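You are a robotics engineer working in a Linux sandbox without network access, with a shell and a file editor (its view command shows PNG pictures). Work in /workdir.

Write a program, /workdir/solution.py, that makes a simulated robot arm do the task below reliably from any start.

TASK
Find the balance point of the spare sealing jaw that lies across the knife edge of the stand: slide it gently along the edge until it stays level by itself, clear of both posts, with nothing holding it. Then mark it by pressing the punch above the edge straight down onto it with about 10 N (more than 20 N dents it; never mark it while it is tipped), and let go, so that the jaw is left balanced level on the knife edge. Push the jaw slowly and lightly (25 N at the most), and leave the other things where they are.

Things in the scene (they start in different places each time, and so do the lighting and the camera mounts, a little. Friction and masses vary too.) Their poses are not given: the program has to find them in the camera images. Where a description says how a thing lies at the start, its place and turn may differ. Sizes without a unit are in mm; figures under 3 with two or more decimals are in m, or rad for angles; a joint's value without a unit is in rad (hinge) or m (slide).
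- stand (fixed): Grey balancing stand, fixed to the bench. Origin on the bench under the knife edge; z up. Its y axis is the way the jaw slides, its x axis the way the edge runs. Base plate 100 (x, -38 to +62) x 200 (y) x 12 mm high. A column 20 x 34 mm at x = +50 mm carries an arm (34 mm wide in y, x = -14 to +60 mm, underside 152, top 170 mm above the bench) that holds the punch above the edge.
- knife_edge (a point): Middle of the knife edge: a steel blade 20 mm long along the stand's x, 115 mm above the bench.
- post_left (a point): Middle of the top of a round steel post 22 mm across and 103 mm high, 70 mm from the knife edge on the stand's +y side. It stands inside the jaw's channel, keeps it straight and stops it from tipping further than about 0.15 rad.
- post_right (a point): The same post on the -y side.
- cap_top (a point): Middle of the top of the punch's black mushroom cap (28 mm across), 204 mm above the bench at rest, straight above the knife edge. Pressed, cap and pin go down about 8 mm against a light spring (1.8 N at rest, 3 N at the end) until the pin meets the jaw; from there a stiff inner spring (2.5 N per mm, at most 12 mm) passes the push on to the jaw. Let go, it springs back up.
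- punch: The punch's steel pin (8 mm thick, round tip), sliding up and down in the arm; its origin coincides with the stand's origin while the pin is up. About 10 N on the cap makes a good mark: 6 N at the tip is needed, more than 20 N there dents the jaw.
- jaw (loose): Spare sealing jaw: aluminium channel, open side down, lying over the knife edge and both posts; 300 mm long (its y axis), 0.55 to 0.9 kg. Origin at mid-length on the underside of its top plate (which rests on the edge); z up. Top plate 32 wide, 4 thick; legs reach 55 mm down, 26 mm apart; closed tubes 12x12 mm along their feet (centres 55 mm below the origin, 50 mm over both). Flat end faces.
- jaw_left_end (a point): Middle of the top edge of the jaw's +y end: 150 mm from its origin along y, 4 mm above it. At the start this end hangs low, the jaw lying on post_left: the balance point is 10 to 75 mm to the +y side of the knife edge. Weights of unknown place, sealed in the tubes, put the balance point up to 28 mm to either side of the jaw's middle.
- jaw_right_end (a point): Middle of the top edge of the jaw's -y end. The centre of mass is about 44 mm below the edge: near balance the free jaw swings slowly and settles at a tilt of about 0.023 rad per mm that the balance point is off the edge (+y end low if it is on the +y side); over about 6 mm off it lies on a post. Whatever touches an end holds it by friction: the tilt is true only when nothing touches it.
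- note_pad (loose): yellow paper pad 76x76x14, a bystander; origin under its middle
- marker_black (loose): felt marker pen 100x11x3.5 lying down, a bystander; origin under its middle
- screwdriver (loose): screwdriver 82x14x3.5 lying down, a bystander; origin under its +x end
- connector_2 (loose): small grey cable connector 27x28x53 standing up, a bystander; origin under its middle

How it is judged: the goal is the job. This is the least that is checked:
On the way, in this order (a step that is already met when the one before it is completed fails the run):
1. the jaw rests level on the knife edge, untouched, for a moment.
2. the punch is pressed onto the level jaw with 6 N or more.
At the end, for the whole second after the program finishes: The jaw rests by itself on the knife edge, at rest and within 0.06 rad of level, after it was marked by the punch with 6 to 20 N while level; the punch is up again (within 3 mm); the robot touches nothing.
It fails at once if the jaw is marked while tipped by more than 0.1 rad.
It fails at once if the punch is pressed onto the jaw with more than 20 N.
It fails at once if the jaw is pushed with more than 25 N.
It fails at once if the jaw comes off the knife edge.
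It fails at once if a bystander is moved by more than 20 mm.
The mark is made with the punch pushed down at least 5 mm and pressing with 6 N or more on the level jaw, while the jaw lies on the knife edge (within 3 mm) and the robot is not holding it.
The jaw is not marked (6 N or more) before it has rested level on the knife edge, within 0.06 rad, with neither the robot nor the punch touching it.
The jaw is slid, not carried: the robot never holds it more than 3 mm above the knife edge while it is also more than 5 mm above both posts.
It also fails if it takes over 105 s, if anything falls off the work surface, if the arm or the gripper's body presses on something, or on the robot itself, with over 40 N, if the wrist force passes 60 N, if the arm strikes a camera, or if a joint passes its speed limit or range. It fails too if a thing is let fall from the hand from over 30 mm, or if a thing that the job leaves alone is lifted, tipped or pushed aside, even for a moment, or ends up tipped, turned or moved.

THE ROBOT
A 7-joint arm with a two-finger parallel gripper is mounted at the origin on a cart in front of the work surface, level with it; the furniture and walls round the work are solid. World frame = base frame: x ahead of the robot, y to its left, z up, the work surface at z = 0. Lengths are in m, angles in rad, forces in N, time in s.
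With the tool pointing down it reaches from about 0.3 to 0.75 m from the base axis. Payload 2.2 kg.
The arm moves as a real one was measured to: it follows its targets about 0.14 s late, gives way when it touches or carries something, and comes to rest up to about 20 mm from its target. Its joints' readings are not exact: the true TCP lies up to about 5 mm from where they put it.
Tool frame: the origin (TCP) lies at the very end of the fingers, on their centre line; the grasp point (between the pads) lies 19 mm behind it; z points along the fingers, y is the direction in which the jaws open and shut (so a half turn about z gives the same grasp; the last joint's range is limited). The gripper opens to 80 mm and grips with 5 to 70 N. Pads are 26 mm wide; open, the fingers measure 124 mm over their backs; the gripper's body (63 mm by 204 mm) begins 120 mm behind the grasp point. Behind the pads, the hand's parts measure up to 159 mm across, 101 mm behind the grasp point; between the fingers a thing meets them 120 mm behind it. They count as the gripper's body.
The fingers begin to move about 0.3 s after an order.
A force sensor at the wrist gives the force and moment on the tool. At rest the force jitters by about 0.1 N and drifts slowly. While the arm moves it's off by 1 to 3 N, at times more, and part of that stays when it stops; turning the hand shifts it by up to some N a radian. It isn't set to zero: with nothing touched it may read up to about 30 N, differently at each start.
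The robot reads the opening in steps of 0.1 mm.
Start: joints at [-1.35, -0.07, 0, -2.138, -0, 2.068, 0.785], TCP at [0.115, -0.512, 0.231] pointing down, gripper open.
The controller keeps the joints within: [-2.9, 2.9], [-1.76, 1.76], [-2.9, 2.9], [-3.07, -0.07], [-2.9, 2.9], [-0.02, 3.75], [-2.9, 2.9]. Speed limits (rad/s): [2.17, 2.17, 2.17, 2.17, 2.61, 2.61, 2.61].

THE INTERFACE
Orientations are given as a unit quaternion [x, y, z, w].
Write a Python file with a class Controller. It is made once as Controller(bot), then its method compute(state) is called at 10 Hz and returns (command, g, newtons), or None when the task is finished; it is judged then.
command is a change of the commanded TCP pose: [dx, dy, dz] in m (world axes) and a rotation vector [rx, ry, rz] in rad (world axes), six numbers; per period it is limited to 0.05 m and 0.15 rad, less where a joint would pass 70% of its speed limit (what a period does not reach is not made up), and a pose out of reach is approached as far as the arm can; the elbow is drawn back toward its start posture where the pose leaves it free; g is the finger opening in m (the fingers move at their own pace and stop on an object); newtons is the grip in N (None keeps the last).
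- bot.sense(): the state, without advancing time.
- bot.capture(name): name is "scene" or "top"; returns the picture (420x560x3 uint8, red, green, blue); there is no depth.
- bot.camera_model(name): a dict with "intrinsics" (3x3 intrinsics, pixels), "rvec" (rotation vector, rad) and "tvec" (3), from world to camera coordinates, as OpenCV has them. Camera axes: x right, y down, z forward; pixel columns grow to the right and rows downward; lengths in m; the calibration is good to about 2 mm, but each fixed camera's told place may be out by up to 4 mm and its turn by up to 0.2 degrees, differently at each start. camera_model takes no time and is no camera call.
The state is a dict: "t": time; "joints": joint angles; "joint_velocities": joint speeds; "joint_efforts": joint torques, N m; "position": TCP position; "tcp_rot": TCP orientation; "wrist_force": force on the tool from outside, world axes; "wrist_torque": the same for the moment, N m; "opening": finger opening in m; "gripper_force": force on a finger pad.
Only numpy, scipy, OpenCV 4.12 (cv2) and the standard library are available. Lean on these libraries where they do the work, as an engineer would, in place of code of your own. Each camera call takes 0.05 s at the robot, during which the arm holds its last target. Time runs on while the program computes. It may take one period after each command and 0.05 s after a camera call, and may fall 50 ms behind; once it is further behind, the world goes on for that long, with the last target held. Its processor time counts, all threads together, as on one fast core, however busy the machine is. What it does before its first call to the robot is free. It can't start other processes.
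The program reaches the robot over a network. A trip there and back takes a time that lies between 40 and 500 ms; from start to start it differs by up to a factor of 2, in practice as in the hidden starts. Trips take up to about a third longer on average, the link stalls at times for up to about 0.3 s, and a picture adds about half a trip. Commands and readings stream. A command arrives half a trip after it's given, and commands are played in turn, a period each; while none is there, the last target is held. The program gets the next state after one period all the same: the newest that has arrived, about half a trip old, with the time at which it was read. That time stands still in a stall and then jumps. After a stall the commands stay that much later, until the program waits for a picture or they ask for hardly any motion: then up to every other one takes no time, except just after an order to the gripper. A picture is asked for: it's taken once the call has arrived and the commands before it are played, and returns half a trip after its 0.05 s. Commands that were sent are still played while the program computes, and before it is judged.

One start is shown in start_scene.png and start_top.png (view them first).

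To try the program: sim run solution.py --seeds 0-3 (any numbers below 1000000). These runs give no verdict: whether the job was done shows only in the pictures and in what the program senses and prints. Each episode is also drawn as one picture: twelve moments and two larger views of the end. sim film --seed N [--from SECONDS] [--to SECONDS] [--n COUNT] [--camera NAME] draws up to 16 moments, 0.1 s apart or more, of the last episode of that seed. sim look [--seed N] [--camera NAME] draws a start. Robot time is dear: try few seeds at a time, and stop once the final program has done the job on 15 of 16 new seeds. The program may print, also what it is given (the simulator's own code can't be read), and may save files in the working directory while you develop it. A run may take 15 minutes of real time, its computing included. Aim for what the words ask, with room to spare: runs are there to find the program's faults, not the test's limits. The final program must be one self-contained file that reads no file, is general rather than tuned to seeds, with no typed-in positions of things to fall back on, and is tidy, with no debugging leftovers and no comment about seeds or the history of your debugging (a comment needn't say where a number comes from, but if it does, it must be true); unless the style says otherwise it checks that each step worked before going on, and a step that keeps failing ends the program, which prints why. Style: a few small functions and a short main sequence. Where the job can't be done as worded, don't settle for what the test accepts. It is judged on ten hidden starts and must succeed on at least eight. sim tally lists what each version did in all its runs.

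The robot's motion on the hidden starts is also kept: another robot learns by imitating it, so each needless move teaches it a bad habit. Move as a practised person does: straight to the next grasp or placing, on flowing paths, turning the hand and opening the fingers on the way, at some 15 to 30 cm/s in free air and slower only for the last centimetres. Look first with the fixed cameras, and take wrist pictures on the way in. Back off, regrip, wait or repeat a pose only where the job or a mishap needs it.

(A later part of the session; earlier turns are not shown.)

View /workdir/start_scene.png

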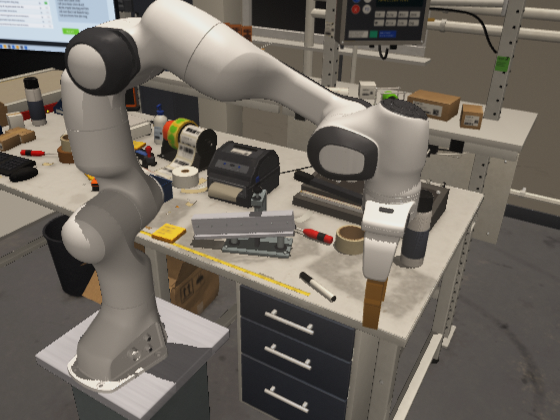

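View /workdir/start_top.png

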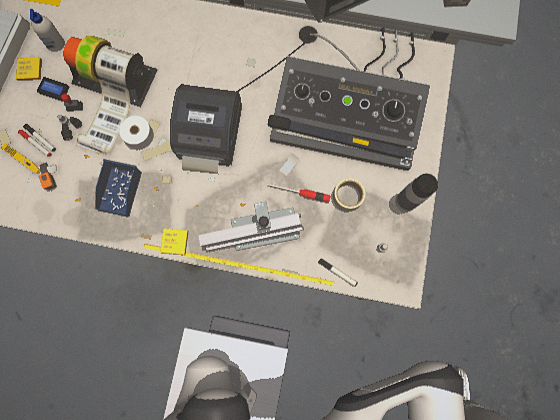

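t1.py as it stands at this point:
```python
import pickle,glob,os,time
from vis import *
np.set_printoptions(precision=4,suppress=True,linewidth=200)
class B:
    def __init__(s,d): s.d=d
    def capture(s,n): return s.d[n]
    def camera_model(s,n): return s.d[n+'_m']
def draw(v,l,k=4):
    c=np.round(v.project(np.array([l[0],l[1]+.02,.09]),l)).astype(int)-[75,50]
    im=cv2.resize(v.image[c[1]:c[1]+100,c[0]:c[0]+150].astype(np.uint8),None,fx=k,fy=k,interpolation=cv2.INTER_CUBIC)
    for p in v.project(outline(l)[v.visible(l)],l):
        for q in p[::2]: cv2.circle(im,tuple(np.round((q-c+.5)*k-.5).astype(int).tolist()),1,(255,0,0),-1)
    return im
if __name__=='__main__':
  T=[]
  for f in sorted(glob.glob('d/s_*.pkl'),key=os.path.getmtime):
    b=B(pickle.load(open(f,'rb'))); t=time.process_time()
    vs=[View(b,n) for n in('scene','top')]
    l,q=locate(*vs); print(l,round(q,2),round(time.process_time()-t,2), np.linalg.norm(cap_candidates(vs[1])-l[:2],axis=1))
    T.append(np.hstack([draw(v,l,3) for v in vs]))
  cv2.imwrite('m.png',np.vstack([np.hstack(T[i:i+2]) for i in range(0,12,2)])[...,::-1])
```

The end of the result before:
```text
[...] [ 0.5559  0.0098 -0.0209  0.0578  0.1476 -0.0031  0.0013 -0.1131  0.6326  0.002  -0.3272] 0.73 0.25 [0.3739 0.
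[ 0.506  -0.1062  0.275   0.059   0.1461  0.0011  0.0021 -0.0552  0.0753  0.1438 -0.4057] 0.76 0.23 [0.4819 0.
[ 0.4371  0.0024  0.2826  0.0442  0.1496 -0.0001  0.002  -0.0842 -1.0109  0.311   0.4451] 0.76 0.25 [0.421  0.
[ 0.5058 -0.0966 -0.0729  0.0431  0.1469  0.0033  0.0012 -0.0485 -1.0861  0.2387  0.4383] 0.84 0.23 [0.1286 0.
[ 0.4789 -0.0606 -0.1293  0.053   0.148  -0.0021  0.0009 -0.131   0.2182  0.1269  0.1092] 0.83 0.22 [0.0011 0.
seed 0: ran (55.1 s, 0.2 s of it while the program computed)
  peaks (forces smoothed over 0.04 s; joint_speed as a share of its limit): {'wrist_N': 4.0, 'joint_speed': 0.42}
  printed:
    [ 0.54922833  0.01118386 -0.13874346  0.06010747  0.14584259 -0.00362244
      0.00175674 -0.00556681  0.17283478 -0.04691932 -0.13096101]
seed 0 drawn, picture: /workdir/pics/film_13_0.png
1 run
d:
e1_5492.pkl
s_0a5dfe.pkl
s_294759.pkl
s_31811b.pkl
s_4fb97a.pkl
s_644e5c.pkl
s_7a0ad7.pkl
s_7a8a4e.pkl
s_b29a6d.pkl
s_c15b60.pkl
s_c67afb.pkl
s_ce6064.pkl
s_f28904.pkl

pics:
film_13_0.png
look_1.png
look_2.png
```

View /workdir/pics/film_13_0.png

```bash
cd /workdir; cat >> vis.py <<'E'


def track(view, layout):
    layout, _ = best_match([view], variants(layout, TILT, np.linspace(-0.16, 0.16, 33)), ON_JAW)
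    layout, _ = best_match([view], variants(layout, SLIDE, layout[SLIDE] + np.linspace(-0.03, 0.03, 41)), ON_JAW)
    return refine([view], layout, {SLIDE: 0.01, TILT: 0.05}, ON_JAW, (1.5, 1.2))
E
cat > a1.py <<'E'
from t1 import *
import sys
log,pics,l=pickle.load(open(sys.argv[1],'rb'))
(S,o),_=frames(l); pi=0; T=[]
f0=log[0][1]['wrist_force']
for i,(t,st,cmd) in enumerate(log):
    while pi<len(pics) and pics[pi][0]==i:
        d=pics[pi][1]; n=list(d)[0]; v=View(B(d),n)
        if n=='scene':
            l,q=track(v,l); print('    pic',round(pics[pi][2]['t'],2),l[3:5],round(q,2))
        if n=='top' or list(pics[pi+1][1])[0]=='top': T.append(draw(v,l,3))
        pi+=1
    R=Rotation.from_matrix(Rotation.from_quat(st['tcp_rot']).as_matrix()@(S@np.diag([1,-1,-1])).T).as_rotvec()
    if i<230: print(i,'%.2f'%st['t'],((cmd-o)@S*1e3).round(1),((st['position']-o)@S*1e3).round(1),((st['wrist_force']-f0)@S).round(1),(R@S).round(3))
cv2.imwrite('m.png',np.vstack([np.hstack(T[i:i+4]) for i in range(0,16,4)])[...,::-1])
E
python3 a1.py d/e1_5492.pkl
```

View /workdir/m.png

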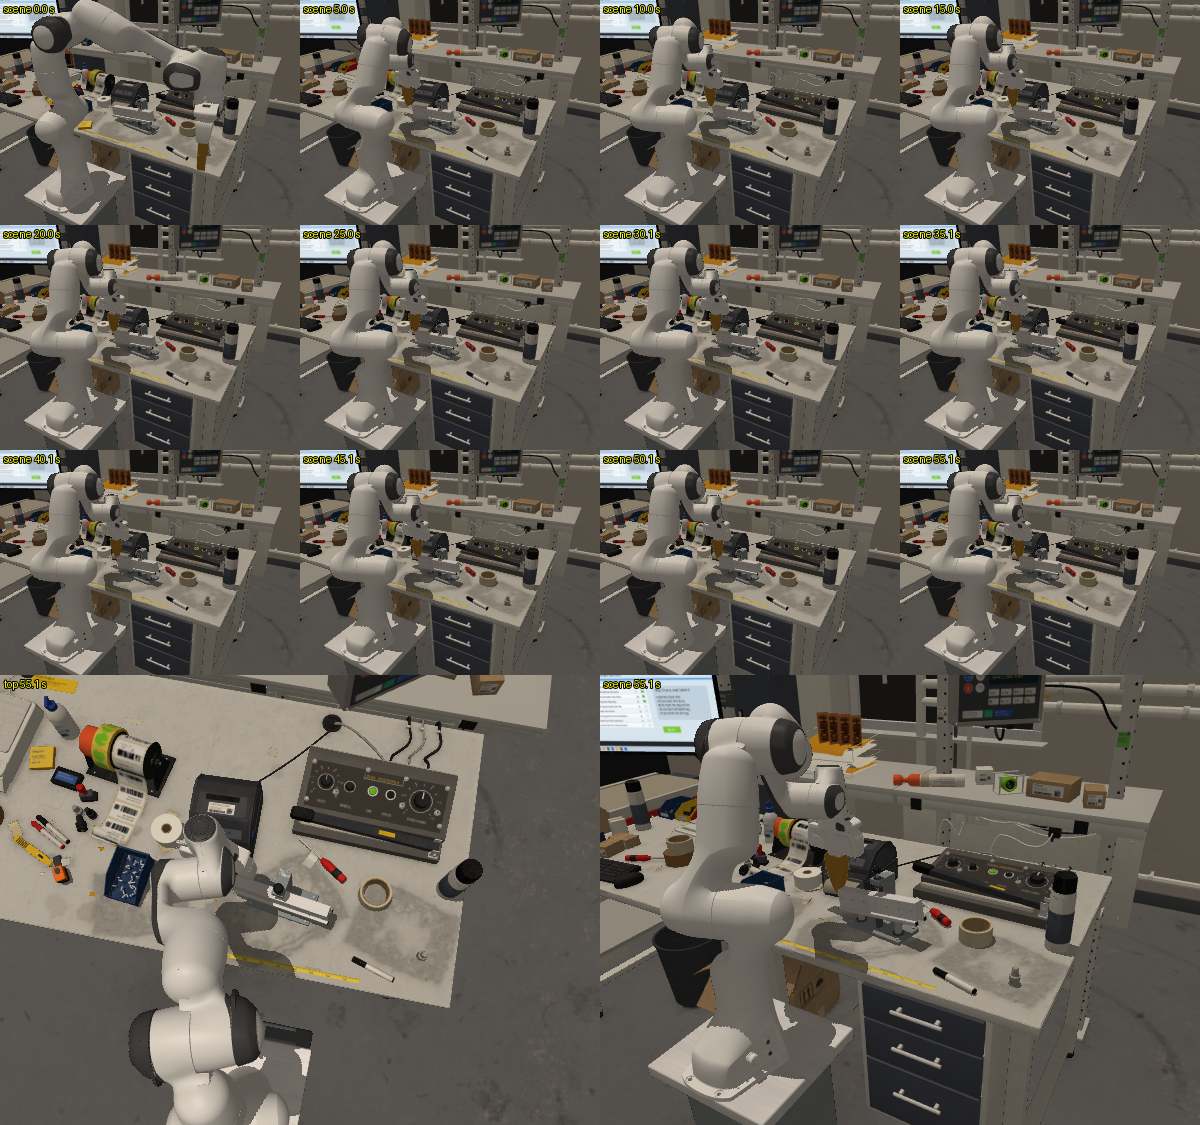

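```text
0 0.00 [-356.7 -576.   230.7] [-357.7 -578.3  230.5] [0. 0. 0.] [ 0.001  0.001 -1.211]
1 1.00 [-353.8 -569.3  231.2] [-357.7 -578.3  230.5] [ 0.   0.  -0.2] [ 0.001  0.001 -1.211]
2 1.08 [-349.1 -558.4  231.9] [-357.7 -578.3  230.5] [ 0.  -0.1 -0.1] [ 0.001  0.001 -1.211]
3 1.19 [-342.6 -543.6  233. ] [-357.7 -578.3  230.5] [-0.2 -0.2  0. ] [ 0.001  0.001 -1.211]
4 1.29 [-334.5 -525.1  234.3] [-357.6 -578.2  230.5] [-0.3 -0.4  0. ] [ 0.001  0.001 -1.211]
5 1.40 [-324.9 -503.1  235.7] [-356.2 -576.7  229.5] [-0.6  0.5 -0.2] [ 0.002  0.003 -1.207]
6 1.50 [-314.  -477.9  237.4] [-352.4 -572.6  227.4] [-0.5 -0.1 -0.2] [ 0.004  0.008 -1.198]
7 1.60 [-301.7 -449.8  239.2] [-346.2 -564.2  225.5] [-0.7  0.1 -0.1] [ 0.007  0.013 -1.18 ]
8 1.70 [-288.4 -419.1  241. ] [-338.2 -551.3  225.4] [-0.5 -0.8 -0.5] [ 0.007  0.017 -1.159]
9 1.80 [-274.  -386.1  242.8] [-328.5 -534.   226.9] [-1.6 -0.2 -0.6] [ 0.003  0.018 -1.136]
10 1.90 [-258.8 -351.2  244.6] [-317.  -512.1  229.5] [ 0.  -0.8 -0.1] [ 0.001  0.019 -1.112]
11 2.00 [-242.8 -314.6  246.1] [-304.1 -485.7  232.5] [-0.3 -0.7  0.5] [ 0.     0.019 -1.086]
12 2.09 [-226.4 -276.8  247.4] [-291.9 -459.3  235.2] [-0.6 -0.4 -0. ] [ 0.001  0.019 -1.061]
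13 2.20 [-209.5 -238.1  248.4] [-276.6 -425.   238. ] [-2.5 -1.6  0.3] [ 0.002  0.019 -1.029]
14 2.29 [-192.5 -199.   248.9] [-262.6 -393.3  240.1] [-0.   0.5  0.6] [ 0.003  0.019 -0.999]
15 2.41 [-175.4 -159.8  248.8] [-244.  -350.2  242.4] [ 0.2 -0.2 -0.4] [ 0.002  0.019 -0.958]
16 2.51 [-158.4 -120.9  248. ] [-227.8 -311.5  244.2] [-2.5 -1.7 -1.5] [ 0.001  0.018 -0.92 ]
17 2.60 [-141.8  -82.7  246.5] [-213.  -275.2  245.4] [-1.8 -1.8 -0.1] [-0.001  0.016 -0.885]
18 2.70 [-125.6  -45.6  244.2] [-197.1 -235.3  246.4] [-1.8  1.2 -1.3] [-0.005  0.012 -0.845]
19 2.80 [-110.1   -9.9  240.9] [-182.1 -195.6  246.3] [ 0.5  0.4 -1.4] [-0.008  0.008 -0.804]
20 2.91 [-95.3  24.  236.6] [-170.6 -154.2  244.3] [-0.7 -0.9 -0.9] [-0.013  0.009 -0.76 ]
21 3.00 [-81.4  56.  231.3] [-161.6 -121.1  244.3] [-3.  -3.   0.7] [-0.021  0.003 -0.723]
22 3.11 [-68.4  85.6 225. ] [-148.5  -83.3  245.3] [-1.1  1.4  0. ] [-0.031 -0.01  -0.677]
23 3.21 [-56.6 112.8 217.6] [-134.6  -47.4  244.9] [-2.9 -1.7  0.2] [-0.032 -0.021 -0.633]
24 3.28 [-45.9 137.4 209.3] [-123.9  -19.4  243.2] [-1.3 -1.  -0.2] [-0.024 -0.024 -0.602]
25 3.40 [-36.4 159.3 200. ] [-107.8   20.8  238.7] [-3.1 -1.5  1. ] [-0.016 -0.023 -0.551]
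26 3.51 [-28.  178.4 190. ] [-93.2  53.3 233. ] [-1.6  0.1 -1.3] [-0.017 -0.022 -0.503]
27 3.61 [-20.9 194.8 179.2] [-80.2  81.  226.6] [-3.   0.2 -2.2] [-0.017 -0.02  -0.458]
28 3.69 [-14.9 208.5 167.9] [-69.9 102.6 220.5] [-2.6 -1.8  0.4] [-0.017 -0.018 -0.42 ]
29 3.80 [-10.  219.8 156.3] [-57.6 128.6 211.5] [-1.9 -1.5  0.9] [-0.014 -0.014 -0.373]
30 3.90 [ -6.1 228.7 144.5] [-47.7 151.1 202. ] [-2.3 -1.7 -1.4] [-0.01  -0.009 -0.33 ]
31 3.99 [ -3.1 235.5 132.9] [-39.9 170.  192.5] [-3.4  0.4  0.8] [-0.006 -0.004 -0.293]
32 4.11 [ -1.  240.5 121.7] [-31.3 190.  179.4] [-2.3 -1.3  0.7] [-0.001  0.002 -0.247]
33 4.20 [  0.6 244.  111.1] [-25.5 202.7 168.4] [-2.1 -2.2  1. ] [ 0.001  0.007 -0.216]
34 4.30 [  1.5 246.2 101.4] [-20.3 214.2 155.9] [-2.8 -1.8  0.9] [ 0.003  0.01  -0.189]
35 4.40 [  2.1 247.5  93. ] [-16.4 223.8 143.4] [-4.4 -1.1  0.3] [ 0.003  0.013 -0.167]
36 4.50 [  2.4 248.1  86. ] [-13.6 231.4 131.2] [-3.2 -1.3 -0.6] [ 0.004  0.015 -0.142]
37 4.58 [  2.5 248.4  80.8] [-11.7 236.1 121.6] [-3.  -1.7 -0.4] [ 0.004  0.017 -0.121]
38 4.71 [  2.5 248.4  77.5] [ -9.6 240.8 108.3] [-3.8 -2.6  0.3] [ 0.005  0.019 -0.091]
39 4.79 [  2.5 248.5  76.4] [ -8.6 242.7 100.3] [-3.7 -2.3 -0.5] [ 0.006  0.02  -0.074]
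40 4.90 [  2.5 248.5  76.4] [ -7.5 244.   91.1] [-3.  -2.4  0.2] [ 0.006  0.02  -0.054]
41 5.01 [  2.5 248.5  76.4] [ -6.6 244.3  83.8] [-3.  -2.5 -0.1] [ 0.004  0.019 -0.038]
42 5.10 [  2.5 248.5  76.4] [ -5.8 244.1  79.1] [-4.3 -2.1 -0.9] [ 0.002  0.017 -0.027]
43 5.20 [  2.5 248.5  76.4] [ -4.8 243.4  75.9] [-3.7 -2.8 -0.8] [-0.002  0.014 -0.019]
44 5.31 [  2.5 248.5  76.4] [ -3.7 242.5  74.3] [-3.6 -2.6 -0.6] [-0.007  0.01  -0.014]
45 5.40 [  2.5 248.5  76.4] [ -2.6 242.   73.8] [-4.2 -1.8 -0.6] [-0.011  0.007 -0.01 ]
46 5.50 [  2.5 248.5  76.4] [ -1.5 241.6  73.3] [-4.1 -2.5 -0.2] [-0.014  0.003 -0.008]
47 5.60 [  2.5 248.5  76.4] [ -0.9 241.7  72.8] [-3.9 -2.5 -0. ] [-0.015  0.003 -0.007]
48 5.70 [  2.5 248.5  76.4] [ -0.6 242.   72.3] [-4.  -2.2  0.1] [-0.016  0.003 -0.006]
49 5.81 [  2.5 248.5  76.4] [ -0.3 242.2  71.7] [-3.6 -1.9 -0. ] [-0.015  0.003 -0.006]
50 5.90 [  2.5 248.5  76.4] [ -0.  242.4  71.3] [-3.7 -2.5  0.2] [-0.015  0.004 -0.006]
51 5.99 [  2.5 248.5  76.4] [  0.2 242.6  70.9] [-3.6 -1.8 -0.2] [-0.015  0.004 -0.006]
52 6.09 [  2.5 248.5  76.4] [  0.4 242.8  70.5] [-3.5 -2.2 -0. ] [-0.015  0.004 -0.006]
53 6.20 [  2.5 248.5  76.4] [  0.6 243.   70.1] [-3.8 -2.2  0.1] [-0.015  0.005 -0.006]
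54 6.30 [  2.5 248.5  76.4] [  0.8 243.2  69.8] [-3.9 -2.5 -0. ] [-0.015  0.005 -0.006]
55 6.40 [  2.8 249.5  77.8] [  1.  243.3  69.5] [-3.8 -2.4 -0.2] [-0.015  0.005 -0.006]
56 6.50 [  3.1 250.5  79.2] [  1.1 243.5  69.2] [-3.8 -2.1 -0. ] [-0.015  0.005 -0.006]
57 6.60 [  3.4 251.5  80.6] [  1.3 243.6  69. ] [-3.7 -2.4  0. ] [-0.015  0.006 -0.006]
58 6.69 [  3.7 252.5  82. ] [  1.4 243.7  68.7] [-3.6 -2.2  0.1] [-0.015  0.006 -0.006]
59 6.80 [  4.  253.6  83.3] [  1.7 244.1  68.8] [-3.9 -2.4  0. ] [-0.015  0.006 -0.006]
60 6.90 [  4.  253.6  83.3] [  2.4 245.1  69.5] [-4.2 -2.5  0.6] [-0.014  0.004 -0.006]
61 7.01 [  4.  253.6  83.3] [  3.4 246.7  70.6] [-3.8 -2.5  0.3] [-0.012  0.002 -0.006]
62 7.11 [  4.  253.6  83.3] [  4.4 248.3  71.8] [-4.1 -1.9  0. ] [-0.01  -0.    -0.006]
63 7.19 [  4.  253.6  83.3] [  5.2 249.5  72.9] [-3.7 -2.1  0.5] [-0.009 -0.002 -0.006]
64 7.30 [  4.  253.6  83.3] [  5.9 250.8  74. ] [-3.7 -2.1 -0.2] [-0.008 -0.004 -0.006]
65 7.40 [  4.  253.6  83.3] [  6.2 251.2  74.3] [-3.7 -2.3  0.1] [-0.008 -0.005 -0.006]
66 7.50 [  4.  253.6  83.3] [  6.3 251.1  74.4] [-3.6 -2.5 -0.1] [-0.008 -0.005 -0.006]
67 7.61 [  4.  253.6  83.3] [  6.3 250.9  74.2] [-3.7 -2.3 -0.2] [-0.008 -0.005 -0.006]
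68 7.69 [  4.  253.6  83.3] [  6.3 250.7  74.1] [-3.4 -2.  -0.1] [-0.009 -0.004 -0.006]
69 7.80 [  4.  253.6  83.3] [  6.3 250.7  74.1] [-3.5 -2.  -0.2] [-0.009 -0.004 -0.006]
70 7.91 [  4.  253.6  83.3] [  6.3 250.7  74.1] [-3.7 -2.3 -0.2] [-0.009 -0.004 -0.006]
71 8.00 [  4.  253.6  83.3] [  6.3 250.6  74.1] [-3.7 -2.1 -0.2] [-0.009 -0.004 -0.006]
    pic 8.53 [0.06   0.1464] 0.85
72 8.10 [  4.  251.6  83.3] [  6.3 250.6  74.2] [-3.5 -1.9  0. ] [-0.009 -0.004 -0.006]
73 9.02 [  4.  249.6  83.3] [  6.3 250.4  74.3] [-3.6 -2.1 -0.1] [-0.01  -0.005 -0.006]
74 9.12 [  4.  247.6  83.3] [  6.3 250.4  74.3] [-3.7 -2.   0.1] [-0.01  -0.005 -0.006]
75 9.22 [  4.  245.6  83.3] [  6.3 250.4  74.3] [-3.7 -2.4 -0.1] [-0.01  -0.005 -0.006]
76 9.31 [  4.  243.6  83.3] [  6.5 250.1  74.3] [-3.7 -2.4 -0.2] [-0.01  -0.004 -0.006]
77 9.42 [  4.  241.6  83.3] [  7.3 248.8  74.4] [-3.7 -2.1  0. ] [-0.01  -0.004 -0.006]
78 9.52 [  4.  239.6  83.3] [  8.4 247.3  74.6] [-3.9 -2.2 -0.4] [-0.01  -0.005 -0.006]
79 9.62 [  4.  237.6  83.3] [  9.4 245.6  74.9] [-3.2 -2.2  0.2] [-0.01  -0.005 -0.006]
80 9.72 [  4.  235.6  83.3] [ 10.5 244.   75.1] [-4.  -2.3 -0.5] [-0.01  -0.005 -0.006]
81 9.82 [  4.  233.6  83.3] [ 11.5 242.5  75.4] [-3.4 -2.2 -0.2] [-0.009 -0.005 -0.006]
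82 9.93 [  4.  231.6  83.3] [ 12.1 241.   75.5] [-3.5 -2.  -0.4] [-0.01  -0.005 -0.006]
83 10.03 [  4.  229.6  83.3] [ 12.3 239.1  75.5] [-3.9 -1.7 -0.9] [-0.01  -0.004 -0.006]
84 10.12 [  4.  227.6  83.3] [ 12.2 237.   75.5] [-3.6 -1.7 -0.5] [-0.011 -0.003 -0.006]
85 10.22 [  4.  225.6  83.3] [ 12.  235.   75.5] [-4.2 -2.  -0. ] [-0.012 -0.002 -0.006]
86 10.32 [  4.  223.6  83.3] [ 11.8 232.8  75.6] [-3.7 -2.6 -0.2] [-0.012 -0.001 -0.006]
87 10.43 [  4.  221.6  83.3] [ 11.5 230.4  75.8] [-3.4 -2.1  0.1] [-0.013 -0.    -0.006]
88 10.52 [  4.  219.6  83.3] [ 11.3 228.4  75.9] [-3.7 -2.2 -0. ] [-0.014  0.    -0.006]
89 10.62 [  4.  217.6  83.3] [ 11.  226.2  76. ] [-3.5 -2.5  0.1] [-0.015  0.001 -0.006]
90 10.72 [  4.  215.6  83.3] [ 10.8 224.1  76. ] [-3.6 -2.4  0.7] [-0.016  0.002 -0.005]
91 10.81 [  4.  213.6  83.3] [ 10.5 222.1  76.1] [-3.9 -2.7  0.1] [-0.016  0.003 -0.005]
92 10.92 [  4.  211.6  83.3] [ 10.3 219.8  76.2] [-3.3 -2.3 -0. ] [-0.017  0.004 -0.005]
93 11.01 [  4.  209.6  83.3] [ 10.  217.9  76.2] [-3.6 -2.3 -0.1] [-0.018  0.005 -0.005]
94 11.12 [  4.  207.6  83.3] [ 10.  216.6  76.4] [-4.  -1.4 -0.1] [-0.016  0.005 -0.006]
95 11.22 [  4.  205.6  83.3] [  9.9 216.4  76.7] [-4.1 -0.4 -0.7] [-0.014  0.004 -0.005]
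96 11.32 [  4.  203.6  83.3] [  9.9 216.1  77. ] [-4.  -0.4 -0.1] [-0.012  0.004 -0.005]
97 11.43 [  4.  203.6  83.3] [  9.9 215.9  77.3] [-3.5  0.1 -0.2] [-0.01   0.003 -0.005]
98 11.50 [  4.  203.6  83.3] [ 10.  215.3  77.5] [-3.8  0.5 -0.6] [-0.009  0.002 -0.004]
99 11.62 [  4.  203.6  83.3] [ 10.1 213.6  77.7] [-3.9  0.2  0.3] [-0.008  0.001 -0.004]
100 11.72 [  4.  203.6  83.3] [ 10.3 211.7  77.9] [-3.7  0.   0.6] [-0.008  0.001 -0.004]
101 11.82 [  4.  203.6  83.3] [ 10.3 210.1  78.2] [-3.6 -0.2  0.3] [-0.009  0.001 -0.004]
102 11.92 [  4.  203.6  83.3] [ 10.2 209.4  78.4] [-3.2  0.1  0.4] [-0.009  0.001 -0.004]
103 12.02 [  4.  203.6  83.3] [ 10.1 209.2  78.3] [-3.3  0.4  0.2] [-0.009  0.001 -0.004]
104 12.12 [  4.  203.6  83.3] [ 10.1 209.2  78.3] [-3.3  0.2  0.5] [-0.009  0.001 -0.004]
105 12.20 [  4.  207.1  83.3] [ 10.1 209.2  78.4] [-3.3  0.4  0.6] [-0.008  0.001 -0.004]
106 12.32 [  4.  210.6  83.3] [ 10.1 209.2  78.3] [-3.6  0.5  0.4] [-0.008  0.001 -0.005]
107 12.40 [  4.  214.1  83.3] [ 10.1 209.2  78.3] [-3.6  0.5  0.5] [-0.008  0.001 -0.005]
108 12.52 [  4.  217.6  83.3] [ 10.1 209.2  78.3] [-3.3  0.3  0.2] [-0.008  0.001 -0.005]
109 12.62 [  4.  217.6  83.3] [  9.9 209.5  78.3] [-3.4 -1.1  0.6] [-0.008  0.001 -0.004]
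110 12.72 [  4.  217.6  83.3] [  9.7 209.9  78.3] [-3.6 -1.9  0.3] [-0.009  0.001 -0.003]
    pic 13.25 [0.0529 0.1455] 0.72
111 12.82 [  4.  217.6  83.3] [  9.3 210.7  78.3] [-3.7 -2.5 -0.3] [-0.009  0.    -0.001]
    pic 13.78 [0.0531 0.1458] 0.74
112 13.35 [  4.  217.6  83.3] [  6.9 215.   78.3] [-3.5 -2.4  0.2] [-0.01  -0.     0.007]
    pic 14.27 [0.0529 0.1457] 0.74
113 13.87 [  4.  217.6  83.3] [  7.  214.8  78.3] [-3.8 -2.4  0.1] [-0.01  -0.     0.007]
    pic 14.78 [0.0528 0.1453] 0.74
114 14.37 [  4.  217.6  83.3] [  7.1 214.7  78.3] [-4.  -2.3  0.1] [-0.01  -0.     0.007]
    pic 15.26 [0.0526 0.1452] 0.74
115 14.87 [  4.  217.6  83.3] [  7.1 214.6  78.3] [-3.9 -2.1 -0.1] [-0.011 -0.     0.007]
    pic 15.78 [0.0527 0.1446] 0.74
116 15.38 [  4.  217.6  83.3] [  7.1 214.6  78.3] [-3.7 -2.3 -0.1] [-0.011 -0.     0.007]
117 15.87 [  4.  215.5  83.3] [  7.2 214.5  78.3] [-3.8 -2.2  0.1] [-0.011 -0.001  0.007]
118 16.40 [  4.  213.4  83.3] [  7.2 214.5  78.3] [-3.9 -2.5 -0.1] [-0.011 -0.001  0.007]
119 16.50 [  4.  211.3  83.3] [  7.2 214.5  78.3] [-3.7 -2.2 -0.2] [-0.011 -0.001  0.007]
120 16.60 [  4.  209.2  83.3] [  7.2 214.5  78.3] [-3.7 -2.4  0.2] [-0.011 -0.001  0.007]
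121 16.69 [  4.  207.1  83.3] [  7.2 214.4  78.3] [-4.1 -1.9 -0.1] [-0.011 -0.001  0.006]
122 16.79 [  4.  205.   83.3] [  7.6 213.7  78.3] [-3.9 -2.3 -0.3] [-0.012 -0.001  0.005]
123 16.89 [  4.  202.9  83.3] [  8.4 212.3  78.2] [-3.2 -2.4  0. ] [-0.013 -0.001  0.003]
124 16.99 [  4.  200.8  83.3] [  9.2 210.6  78.2] [-3.7 -2.5  0.2] [-0.014 -0.002  0.001]
125 17.07 [  4.  198.7  83.3] [  9.5 209.6  78. ] [-3.6 -0.5  0. ] [-0.014 -0.001 -0.002]
126 17.19 [  4.  196.6  83.3] [  9.5 209.6  78. ] [-3.5 -0.6  0.4] [-0.013 -0.001 -0.003]
127 17.29 [  4.  196.6  83.3] [  9.5 209.5  77.9] [-3.6 -0.2  0.3] [-0.012 -0.    -0.004]
128 17.40 [  4.  196.6  83.3] [  9.5 209.3  77.9] [-4.   0.4  0.6] [-0.011  0.    -0.004]
129 17.50 [  4.  196.6  83.3] [  9.7 208.4  77.9] [-3.8  0.6  0.6] [-0.01   0.    -0.003]
130 17.59 [  4.  196.6  83.3] [  9.9 206.9  78.1] [-3.6  0.9  0.4] [-0.01  -0.    -0.003]
131 17.70 [  4.  196.6  83.3] [ 10.  205.   78.5] [-4.1  0.2  0.6] [-0.011 -0.001 -0.003]
132 17.79 [  4.  196.6  83.3] [  9.9 203.8  78.7] [-3.7  0.1  0.5] [-0.011 -0.001 -0.003]
133 17.89 [  4.  196.6  83.3] [  9.6 203.4  78.7] [-3.7  0.7  0.6] [-0.012 -0.001 -0.003]
134 17.98 [  4.  196.6  83.3] [  9.6 203.3  78.7] [-3.7  0.6  0.7] [-0.012 -0.001 -0.003]
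135 18.09 [  4.  200.1  83.3] [  9.6 203.3  78.7] [-3.8  0.2  0.7] [-0.012 -0.001 -0.003]
136 18.20 [  4.  203.6  83.3] [  9.6 203.3  78.7] [-3.6  0.5  0.5] [-0.012 -0.001 -0.003]
137 18.28 [  4.  207.1  83.3] [  9.6 203.3  78.7] [-3.4  0.5  0.4] [-0.012 -0.001 -0.003]
138 18.39 [  4.  210.6  83.3] [  9.6 203.3  78.7] [-3.5  0.2  0.6] [-0.012 -0.001 -0.003]
139 18.50 [  4.  210.6  83.3] [  9.6 203.3  78.7] [-3.6  0.1  0.7] [-0.011 -0.001 -0.003]
140 18.59 [  4.  210.6  83.3] [  9.6 203.4  78.7] [-3.7  0.2  0.9] [-0.011 -0.001 -0.003]
    pic 19.16 [0.0473 0.1444] 0.74
141 18.69 [  4.  210.6  83.3] [  9.4 203.7  78.7] [-3.7 -1.4  0.5] [-0.012 -0.001 -0.003]
    pic 19.65 [0.0477 0.1443] 0.72
142 19.26 [  4.  210.6  83.3] [  7.7 207.   78.7] [-3.7 -2.3 -0.1] [-0.011 -0.001  0.003]
    pic 20.15 [0.0473 0.1448] 0.74
143 19.75 [  4.  210.6  83.3] [  7.7 207.   78.7] [-3.7 -2.4 -0.2] [-0.011 -0.001  0.003]
    pic 20.65 [0.0469 0.1443] 0.74
144 20.23 [  4.  210.6  83.3] [  7.7 207.   78.7] [-3.5 -2.4 -0.1] [-0.011 -0.001  0.003]
    pic 21.16 [0.0474 0.1443] 0.75
145 20.74 [  4.  210.6  83.3] [  7.7 207.   78.7] [-3.7 -2.4 -0.2] [-0.012 -0.001  0.003]
    pic 21.66 [0.0474 0.1447] 0.75
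146 21.24 [  4.  210.6  83.3] [  7.7 207.   78.7] [-3.7 -2.4 -0.1] [-0.012 -0.001  0.003]
147 21.77 [  4.  208.5  83.3] [  7.7 207.   78.7] [-3.4 -2.   0. ] [-0.011 -0.001  0.003]
148 22.27 [  4.  206.4  83.3] [  7.7 207.   78.7] [-3.6 -2.1  0.1] [-0.011 -0.001  0.003]
149 22.37 [  4.  204.3  83.3] [  7.7 207.   78.7] [-3.6 -1.9  0.2] [-0.011 -0.001  0.003]
150 22.47 [  4.  202.2  83.3] [  7.7 207.   78.7] [-3.7 -2.3 -0.3] [-0.011 -0.001  0.003]
151 22.55 [  4.  200.1  83.3] [  7.7 207.   78.7] [-3.7 -2.3 -0.3] [-0.011 -0.001  0.003]
152 22.67 [  4.  198.   83.3] [  7.8 206.7  78.7] [-3.9 -2.3  0.1] [-0.012 -0.001  0.003]
153 22.77 [  4.  195.9  83.3] [  8.2 205.8  78.6] [-3.8 -2.3  0.4] [-0.012 -0.001  0.001]
154 22.87 [  4.  193.8  83.3] [  8.6 204.1  78.3] [-3.1 -0.8 -0. ] [-0.014 -0.001 -0.001]
155 22.98 [  4.  191.7  83.3] [  8.6 203.8  78.2] [-3.5  0.1  0.2] [-0.014 -0.001 -0.002]
156 23.07 [  4.  189.6  83.3] [  8.6 203.7  78.2] [-4.   0.   0.4] [-0.014 -0.001 -0.002]
157 23.17 [  4.  189.6  83.3] [  8.7 203.5  78.1] [-3.8  0.6  0.4] [-0.013 -0.    -0.002]
158 23.27 [  4.  189.6  83.3] [  8.9 202.9  78.1] [-3.8  0.7  0.6] [-0.013 -0.001 -0.002]
159 23.38 [  4.  189.6  83.3] [  9.2 201.4  78.3] [-3.7  1.   0.6] [-0.013 -0.001 -0.002]
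160 23.45 [  4.  189.6  83.3] [  9.3 200.   78.5] [-4.   0.6  0.9] [-0.013 -0.001 -0.002]
161 23.57 [  4.  189.6  83.3] [  9.5 197.8  78.9] [-3.4  0.5  0.8] [-0.013 -0.001 -0.003]
162 23.67 [  4.  189.6  83.3] [  9.4 197.   79. ] [-4.1  0.3  0.4] [-0.013 -0.001 -0.003]
163 23.77 [  4.  189.6  83.3] [  9.4 196.9  79. ] [-3.6  0.4  0.7] [-0.013 -0.001 -0.003]
164 23.87 [  4.  189.6  83.3] [  9.3 196.9  79. ] [-3.8  0.5  0.8] [-0.013 -0.001 -0.003]
165 23.98 [  4.  193.1  83.3] [  9.4 196.9  79. ] [-3.6  0.2  0.8] [-0.013 -0.001 -0.003]
166 24.06 [  4.  196.6  83.3] [  9.4 196.9  79. ] [-3.6  0.2  0.7] [-0.013 -0.001 -0.003]
167 24.06 [  4.  200.1  83.3] [  9.4 196.9  79. ] [-3.6  0.2  0.7] [-0.013 -0.001 -0.003]
168 24.06 [  4.  203.6  83.3] [  9.4 196.9  79. ] [-3.6  0.2  0.7] [-0.013 -0.001 -0.003]
169 24.37 [  4.  203.6  83.3] [  9.4 196.9  79. ] [-3.7  0.6  0.8] [-0.013 -0.001 -0.003]
170 24.48 [  4.  203.6  83.3] [  9.4 196.9  79. ] [-3.7  0.3  0.8] [-0.013 -0.001 -0.003]
    pic 25.07 [0.0394 0.143 ] 0.69
171 24.57 [  4.  203.6  83.3] [  9.4 196.9  79. ] [-3.6  0.3  0.7] [-0.013 -0.001 -0.003]
    pic 25.58 [0.0394 0.1436] 0.71
172 25.18 [  4.  203.6  83.3] [  8.3 199.   79. ] [-3.7 -2.4 -0. ] [-0.012 -0.001  0.001]
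    pic 26.08 [0.0395 0.1427] 0.68
173 25.68 [  4.  203.6  83.3] [  8.3 199.   79. ] [-3.8 -2.1 -0.3] [-0.012 -0.001  0.001]
    pic 26.58 [0.0396 0.1441] 0.74
174 26.18 [  4.  203.6  83.3] [  8.3 199.1  79. ] [-3.7 -2.2 -0.2] [-0.012 -0.001  0.001]
    pic 27.25 [0.0393 0.1438] 0.68
175 26.68 [  4.  203.6  83.3] [  8.3 199.   79. ] [-3.8 -2.2 -0.1] [-0.013 -0.001  0.001]
    pic 27.77 [0.0391 0.1439] 0.72
176 27.34 [  4.  203.6  83.3] [  8.3 199.   79. ] [-3.6 -2.3  0.2] [-0.013 -0.001  0.001]
177 27.87 [  4.  201.5  83.3] [  8.3 199.   79. ] [-3.8 -2.5 -0. ] [-0.013 -0.001  0.001]
178 28.36 [  4.  199.4  83.3] [  8.3 199.1  79. ] [-3.6 -2.1  0.1] [-0.012 -0.001  0.001]
179 28.42 [  4.  197.3  83.3] [  8.3 199.   79. ] [-4.  -2.1  0.2] [-0.012 -0.001  0.001]
180 28.42 [  4.  195.2  83.3] [  8.3 199.   79. ] [-4.  -2.1  0.2] [-0.012 -0.001  0.001]
181 28.42 [  4.  193.1  83.3] [  8.3 199.   79. ] [-4.  -2.1  0.2] [-0.012 -0.001  0.001]
182 28.76 [  4.  191.   83.3] [  8.3 199.   79. ] [-3.7 -2.2  0.1] [-0.013 -0.001  0.001]
183 28.86 [  4.  188.9  83.3] [  8.3 199.   79. ] [-3.6 -2.   0.1] [-0.012 -0.001  0.001]
184 28.96 [  4.  186.8  83.3] [  8.3 199.   79. ] [-3.6 -2.2 -0.1] [-0.012 -0.001  0.001]
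185 29.06 [  4.  184.7  83.3] [  8.1 198.8  78.8] [-3.8 -1.8  0.4] [-0.013 -0.001  0.001]
186 29.17 [  4.  182.6  83.3] [  8.  197.6  78.3] [-3.2 -1.6  0. ] [-0.014 -0.    -0.001]
187 29.26 [  4.  182.6  83.3] [  8.1 197.4  78.3] [-4.   0.2  0. ] [-0.014 -0.    -0.001]
188 29.37 [  4.  182.6  83.3] [  8.1 197.3  78.2] [-3.8  0.3  0.4] [-0.014 -0.    -0.001]
189 29.46 [  4.  182.6  83.3] [  8.3 197.   78.2] [-4.1  0.8  0.6] [-0.014 -0.    -0.002]
190 29.56 [  4.  182.6  83.3] [  8.6 196.   78.3] [-4.   0.9  0.4] [-0.014 -0.    -0.002]
191 29.66 [  4.  182.6  83.3] [  9.1 194.4  78.5] [-3.6  0.6  0.4] [-0.013 -0.001 -0.002]
192 29.76 [  4.  182.6  83.3] [  9.4 192.4  78.8] [-3.8  1.2  1.3] [-0.013 -0.001 -0.002]
193 29.87 [  4.  182.6  83.3] [  9.6 190.7  79.1] [-3.7  0.4  0.7] [-0.013 -0.001 -0.003]
194 29.96 [  4.  182.6  83.3] [  9.5 189.9  79.2] [-3.4  0.7  0.7] [-0.013 -0.001 -0.003]
195 30.06 [  4.  186.1  83.3] [  9.5 189.8  79.2] [-3.5  0.7  1.1] [-0.013 -0.001 -0.003]
196 30.15 [  4.  189.6  83.3] [  9.5 189.8  79.2] [-3.7  0.2  1. ] [-0.012 -0.001 -0.003]
197 30.15 [  4.  193.1  83.3] [  9.5 189.8  79.2] [-3.7  0.2  1. ] [-0.012 -0.001 -0.003]
198 30.37 [  4.  196.6  83.3] [  9.5 189.8  79.2] [-3.7  0.4  1.2] [-0.012 -0.001 -0.003]
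199 30.44 [  4.  196.6  83.3] [  9.5 189.9  79.2] [-3.5  0.5  1.1] [-0.012 -0.001 -0.003]
200 30.57 [  4.  196.6  83.3] [  9.5 189.9  79.2] [-3.7  0.4  1. ] [-0.012 -0.001 -0.003]
    pic 31.12 [0.0325 0.1386] 0.74
201 30.65 [  4.  196.6  83.3] [  9.5 189.9  79.2] [-3.4  0.6  1. ] [-0.012 -0.001 -0.003]
    pic 31.62 [0.0328 0.1367] 0.72
202 31.23 [  4.  196.6  83.3] [  8.4 192.1  79.2] [-3.6 -2.2  0.3] [-0.012 -0.001  0.001]
    pic 32.12 [0.0326 0.1375] 0.74
203 31.71 [  4.  196.6  83.3] [  8.4 192.1  79.2] [-3.8 -2.2 -0.1] [-0.012 -0.001  0.001]
    pic 32.66 [0.0325 0.1361] 0.72
204 32.23 [  4.  196.6  83.3] [  8.4 192.   79.2] [-3.6 -2.1 -0. ] [-0.012 -0.001  0.001]
    pic 33.17 [0.033  0.1374] 0.71
205 32.76 [  4.  196.6  83.3] [  8.4 192.1  79.2] [-3.7 -2.3  0.2] [-0.012 -0.001  0.001]
    pic 33.67 [0.0325 0.1375] 0.72
206 33.27 [  4.  196.6  83.3] [  8.4 192.1  79.2] [-3.5 -2.4  0. ] [-0.012 -0.001  0.001]
207 33.77 [  4.  194.5  83.3] [  8.4 192.1  79.2] [-3.5 -2.2 -0. ] [-0.012 -0.001  0.001]
208 34.28 [  4.  192.4  83.3] [  8.4 192.1  79.2] [-3.8 -2.1  0.4] [-0.012 -0.001  0.001]
209 34.38 [  4.  190.3  83.3] [  8.4 192.1  79.2] [-3.6 -2.3  0.3] [-0.012 -0.001  0.001]
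210 34.49 [  4.  188.2  83.3] [  8.4 192.1  79.2] [-3.5 -1.9  0.1] [-0.012 -0.001  0.001]
211 34.58 [  4.  186.1  83.3] [  8.4 192.1  79.2] [-3.6 -2.4 -0.1] [-0.012 -0.001  0.001]
212 34.69 [  4.  184.   83.3] [  8.3 192.   79.2] [-3.6 -2.3  0.1] [-0.012 -0.001  0.001]
213 34.78 [  4.  181.9  83.3] [  8.1 191.8  79. ] [-3.4 -1.9  0.2] [-0.013 -0.001  0.001]
214 34.88 [  4.  179.8  83.3] [  7.9 190.9  78.5] [-3.9 -1.2  0.3] [-0.014  0.    -0.   ]
215 34.98 [  4.  177.7  83.3] [  7.9 190.5  78.3] [-3.6  0.   0.3] [-0.014  0.    -0.001]
216 35.08 [  4.  175.6  83.3] [  8.  190.4  78.3] [-3.7  0.2  0.3] [-0.014  0.    -0.001]
217 35.18 [  4.  175.6  83.3] [  8.1 190.1  78.3] [-3.9  0.6  0.7] [-0.014  0.    -0.002]
218 35.29 [  4.  175.6  83.3] [  8.6 189.   78.3] [-4.3  0.6  1.2] [-0.014  0.    -0.002]
219 35.38 [  4.  175.6  83.3] [  9.  187.6  78.5] [-3.5  0.9  1.1] [-0.013 -0.    -0.002]
220 35.48 [  4.  175.6  83.3] [  9.4 185.7  78.8] [-3.9  0.3  1.2] [-0.013 -0.001 -0.003]
221 35.59 [  4.  175.6  83.3] [  9.6 183.8  79.1] [-3.5  0.   0.9] [-0.013 -0.001 -0.003]
222 35.68 [  4.  175.6  83.3] [  9.6 183.   79.3] [-3.6  0.1  0.7] [-0.013 -0.001 -0.003]
223 35.78 [  4.  175.6  83.3] [  9.5 182.8  79.3] [-3.5  0.2  1. ] [-0.013 -0.001 -0.003]
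224 35.88 [  4.  175.6  83.3] [  9.5 182.8  79.3] [-3.7  0.1  1. ] [-0.013 -0.001 -0.003]
225 35.97 [  4.  179.1  83.3] [  9.5 182.8  79.3] [-3.5  0.3  1. ] [-0.013 -0.001 -0.003]
226 36.08 [  4.  182.6  83.3] [  9.5 182.9  79.3] [-3.6  0.3  1.2] [-0.013 -0.001 -0.003]
227 36.18 [  4.  186.1  83.3] [  9.5 182.9  79.3] [-3.5  0.2  0.9] [-0.013 -0.001 -0.003]
228 36.28 [  4.  189.6  83.3] [  9.5 182.9  79.3] [-3.7  0.3  1. ] [-0.013 -0.001 -0.003]
229 36.38 [  4.  189.6  83.3] [  9.5 182.9  79.3] [-3.5  0.3  1.3] [-0.013 -0.001 -0.003]
    pic 37.01 [0.0262 0.1315] 0.75
    pic 37.52 [0.026  0.1317] 0.75
    pic 38.02 [0.0258 0.1318] 0.76
    pic 38.53 [0.0261 0.1313] 0.74
    pic 39.04 [0.0261 0.1308] 0.75
    pic 39.53 [0.0265 0.1318] 0.72
    pic 42.88 [0.0186 0.1293] 0.79
    pic 43.39 [0.0184 0.13  ] 0.78
    pic 43.88 [0.0187 0.1306] 0.78
    pic 44.39 [0.0188 0.1303] 0.79
    pic 44.88 [0.0191 0.1302] 0.78
    pic 45.35 [0.0191 0.1307] 0.72
    pic 48.71 [0.0106 0.1284] 0.74
    pic 49.2 [0.0122 0.1295] 0.72
    pic 49.7 [0.0121 0.1287] 0.78
    pic 50.19 [0.0125 0.1283] 0.76
    pic 50.71 [0.0124 0.1292] 0.71
    pic 51.26 [0.012  0.1287] 0.78
```

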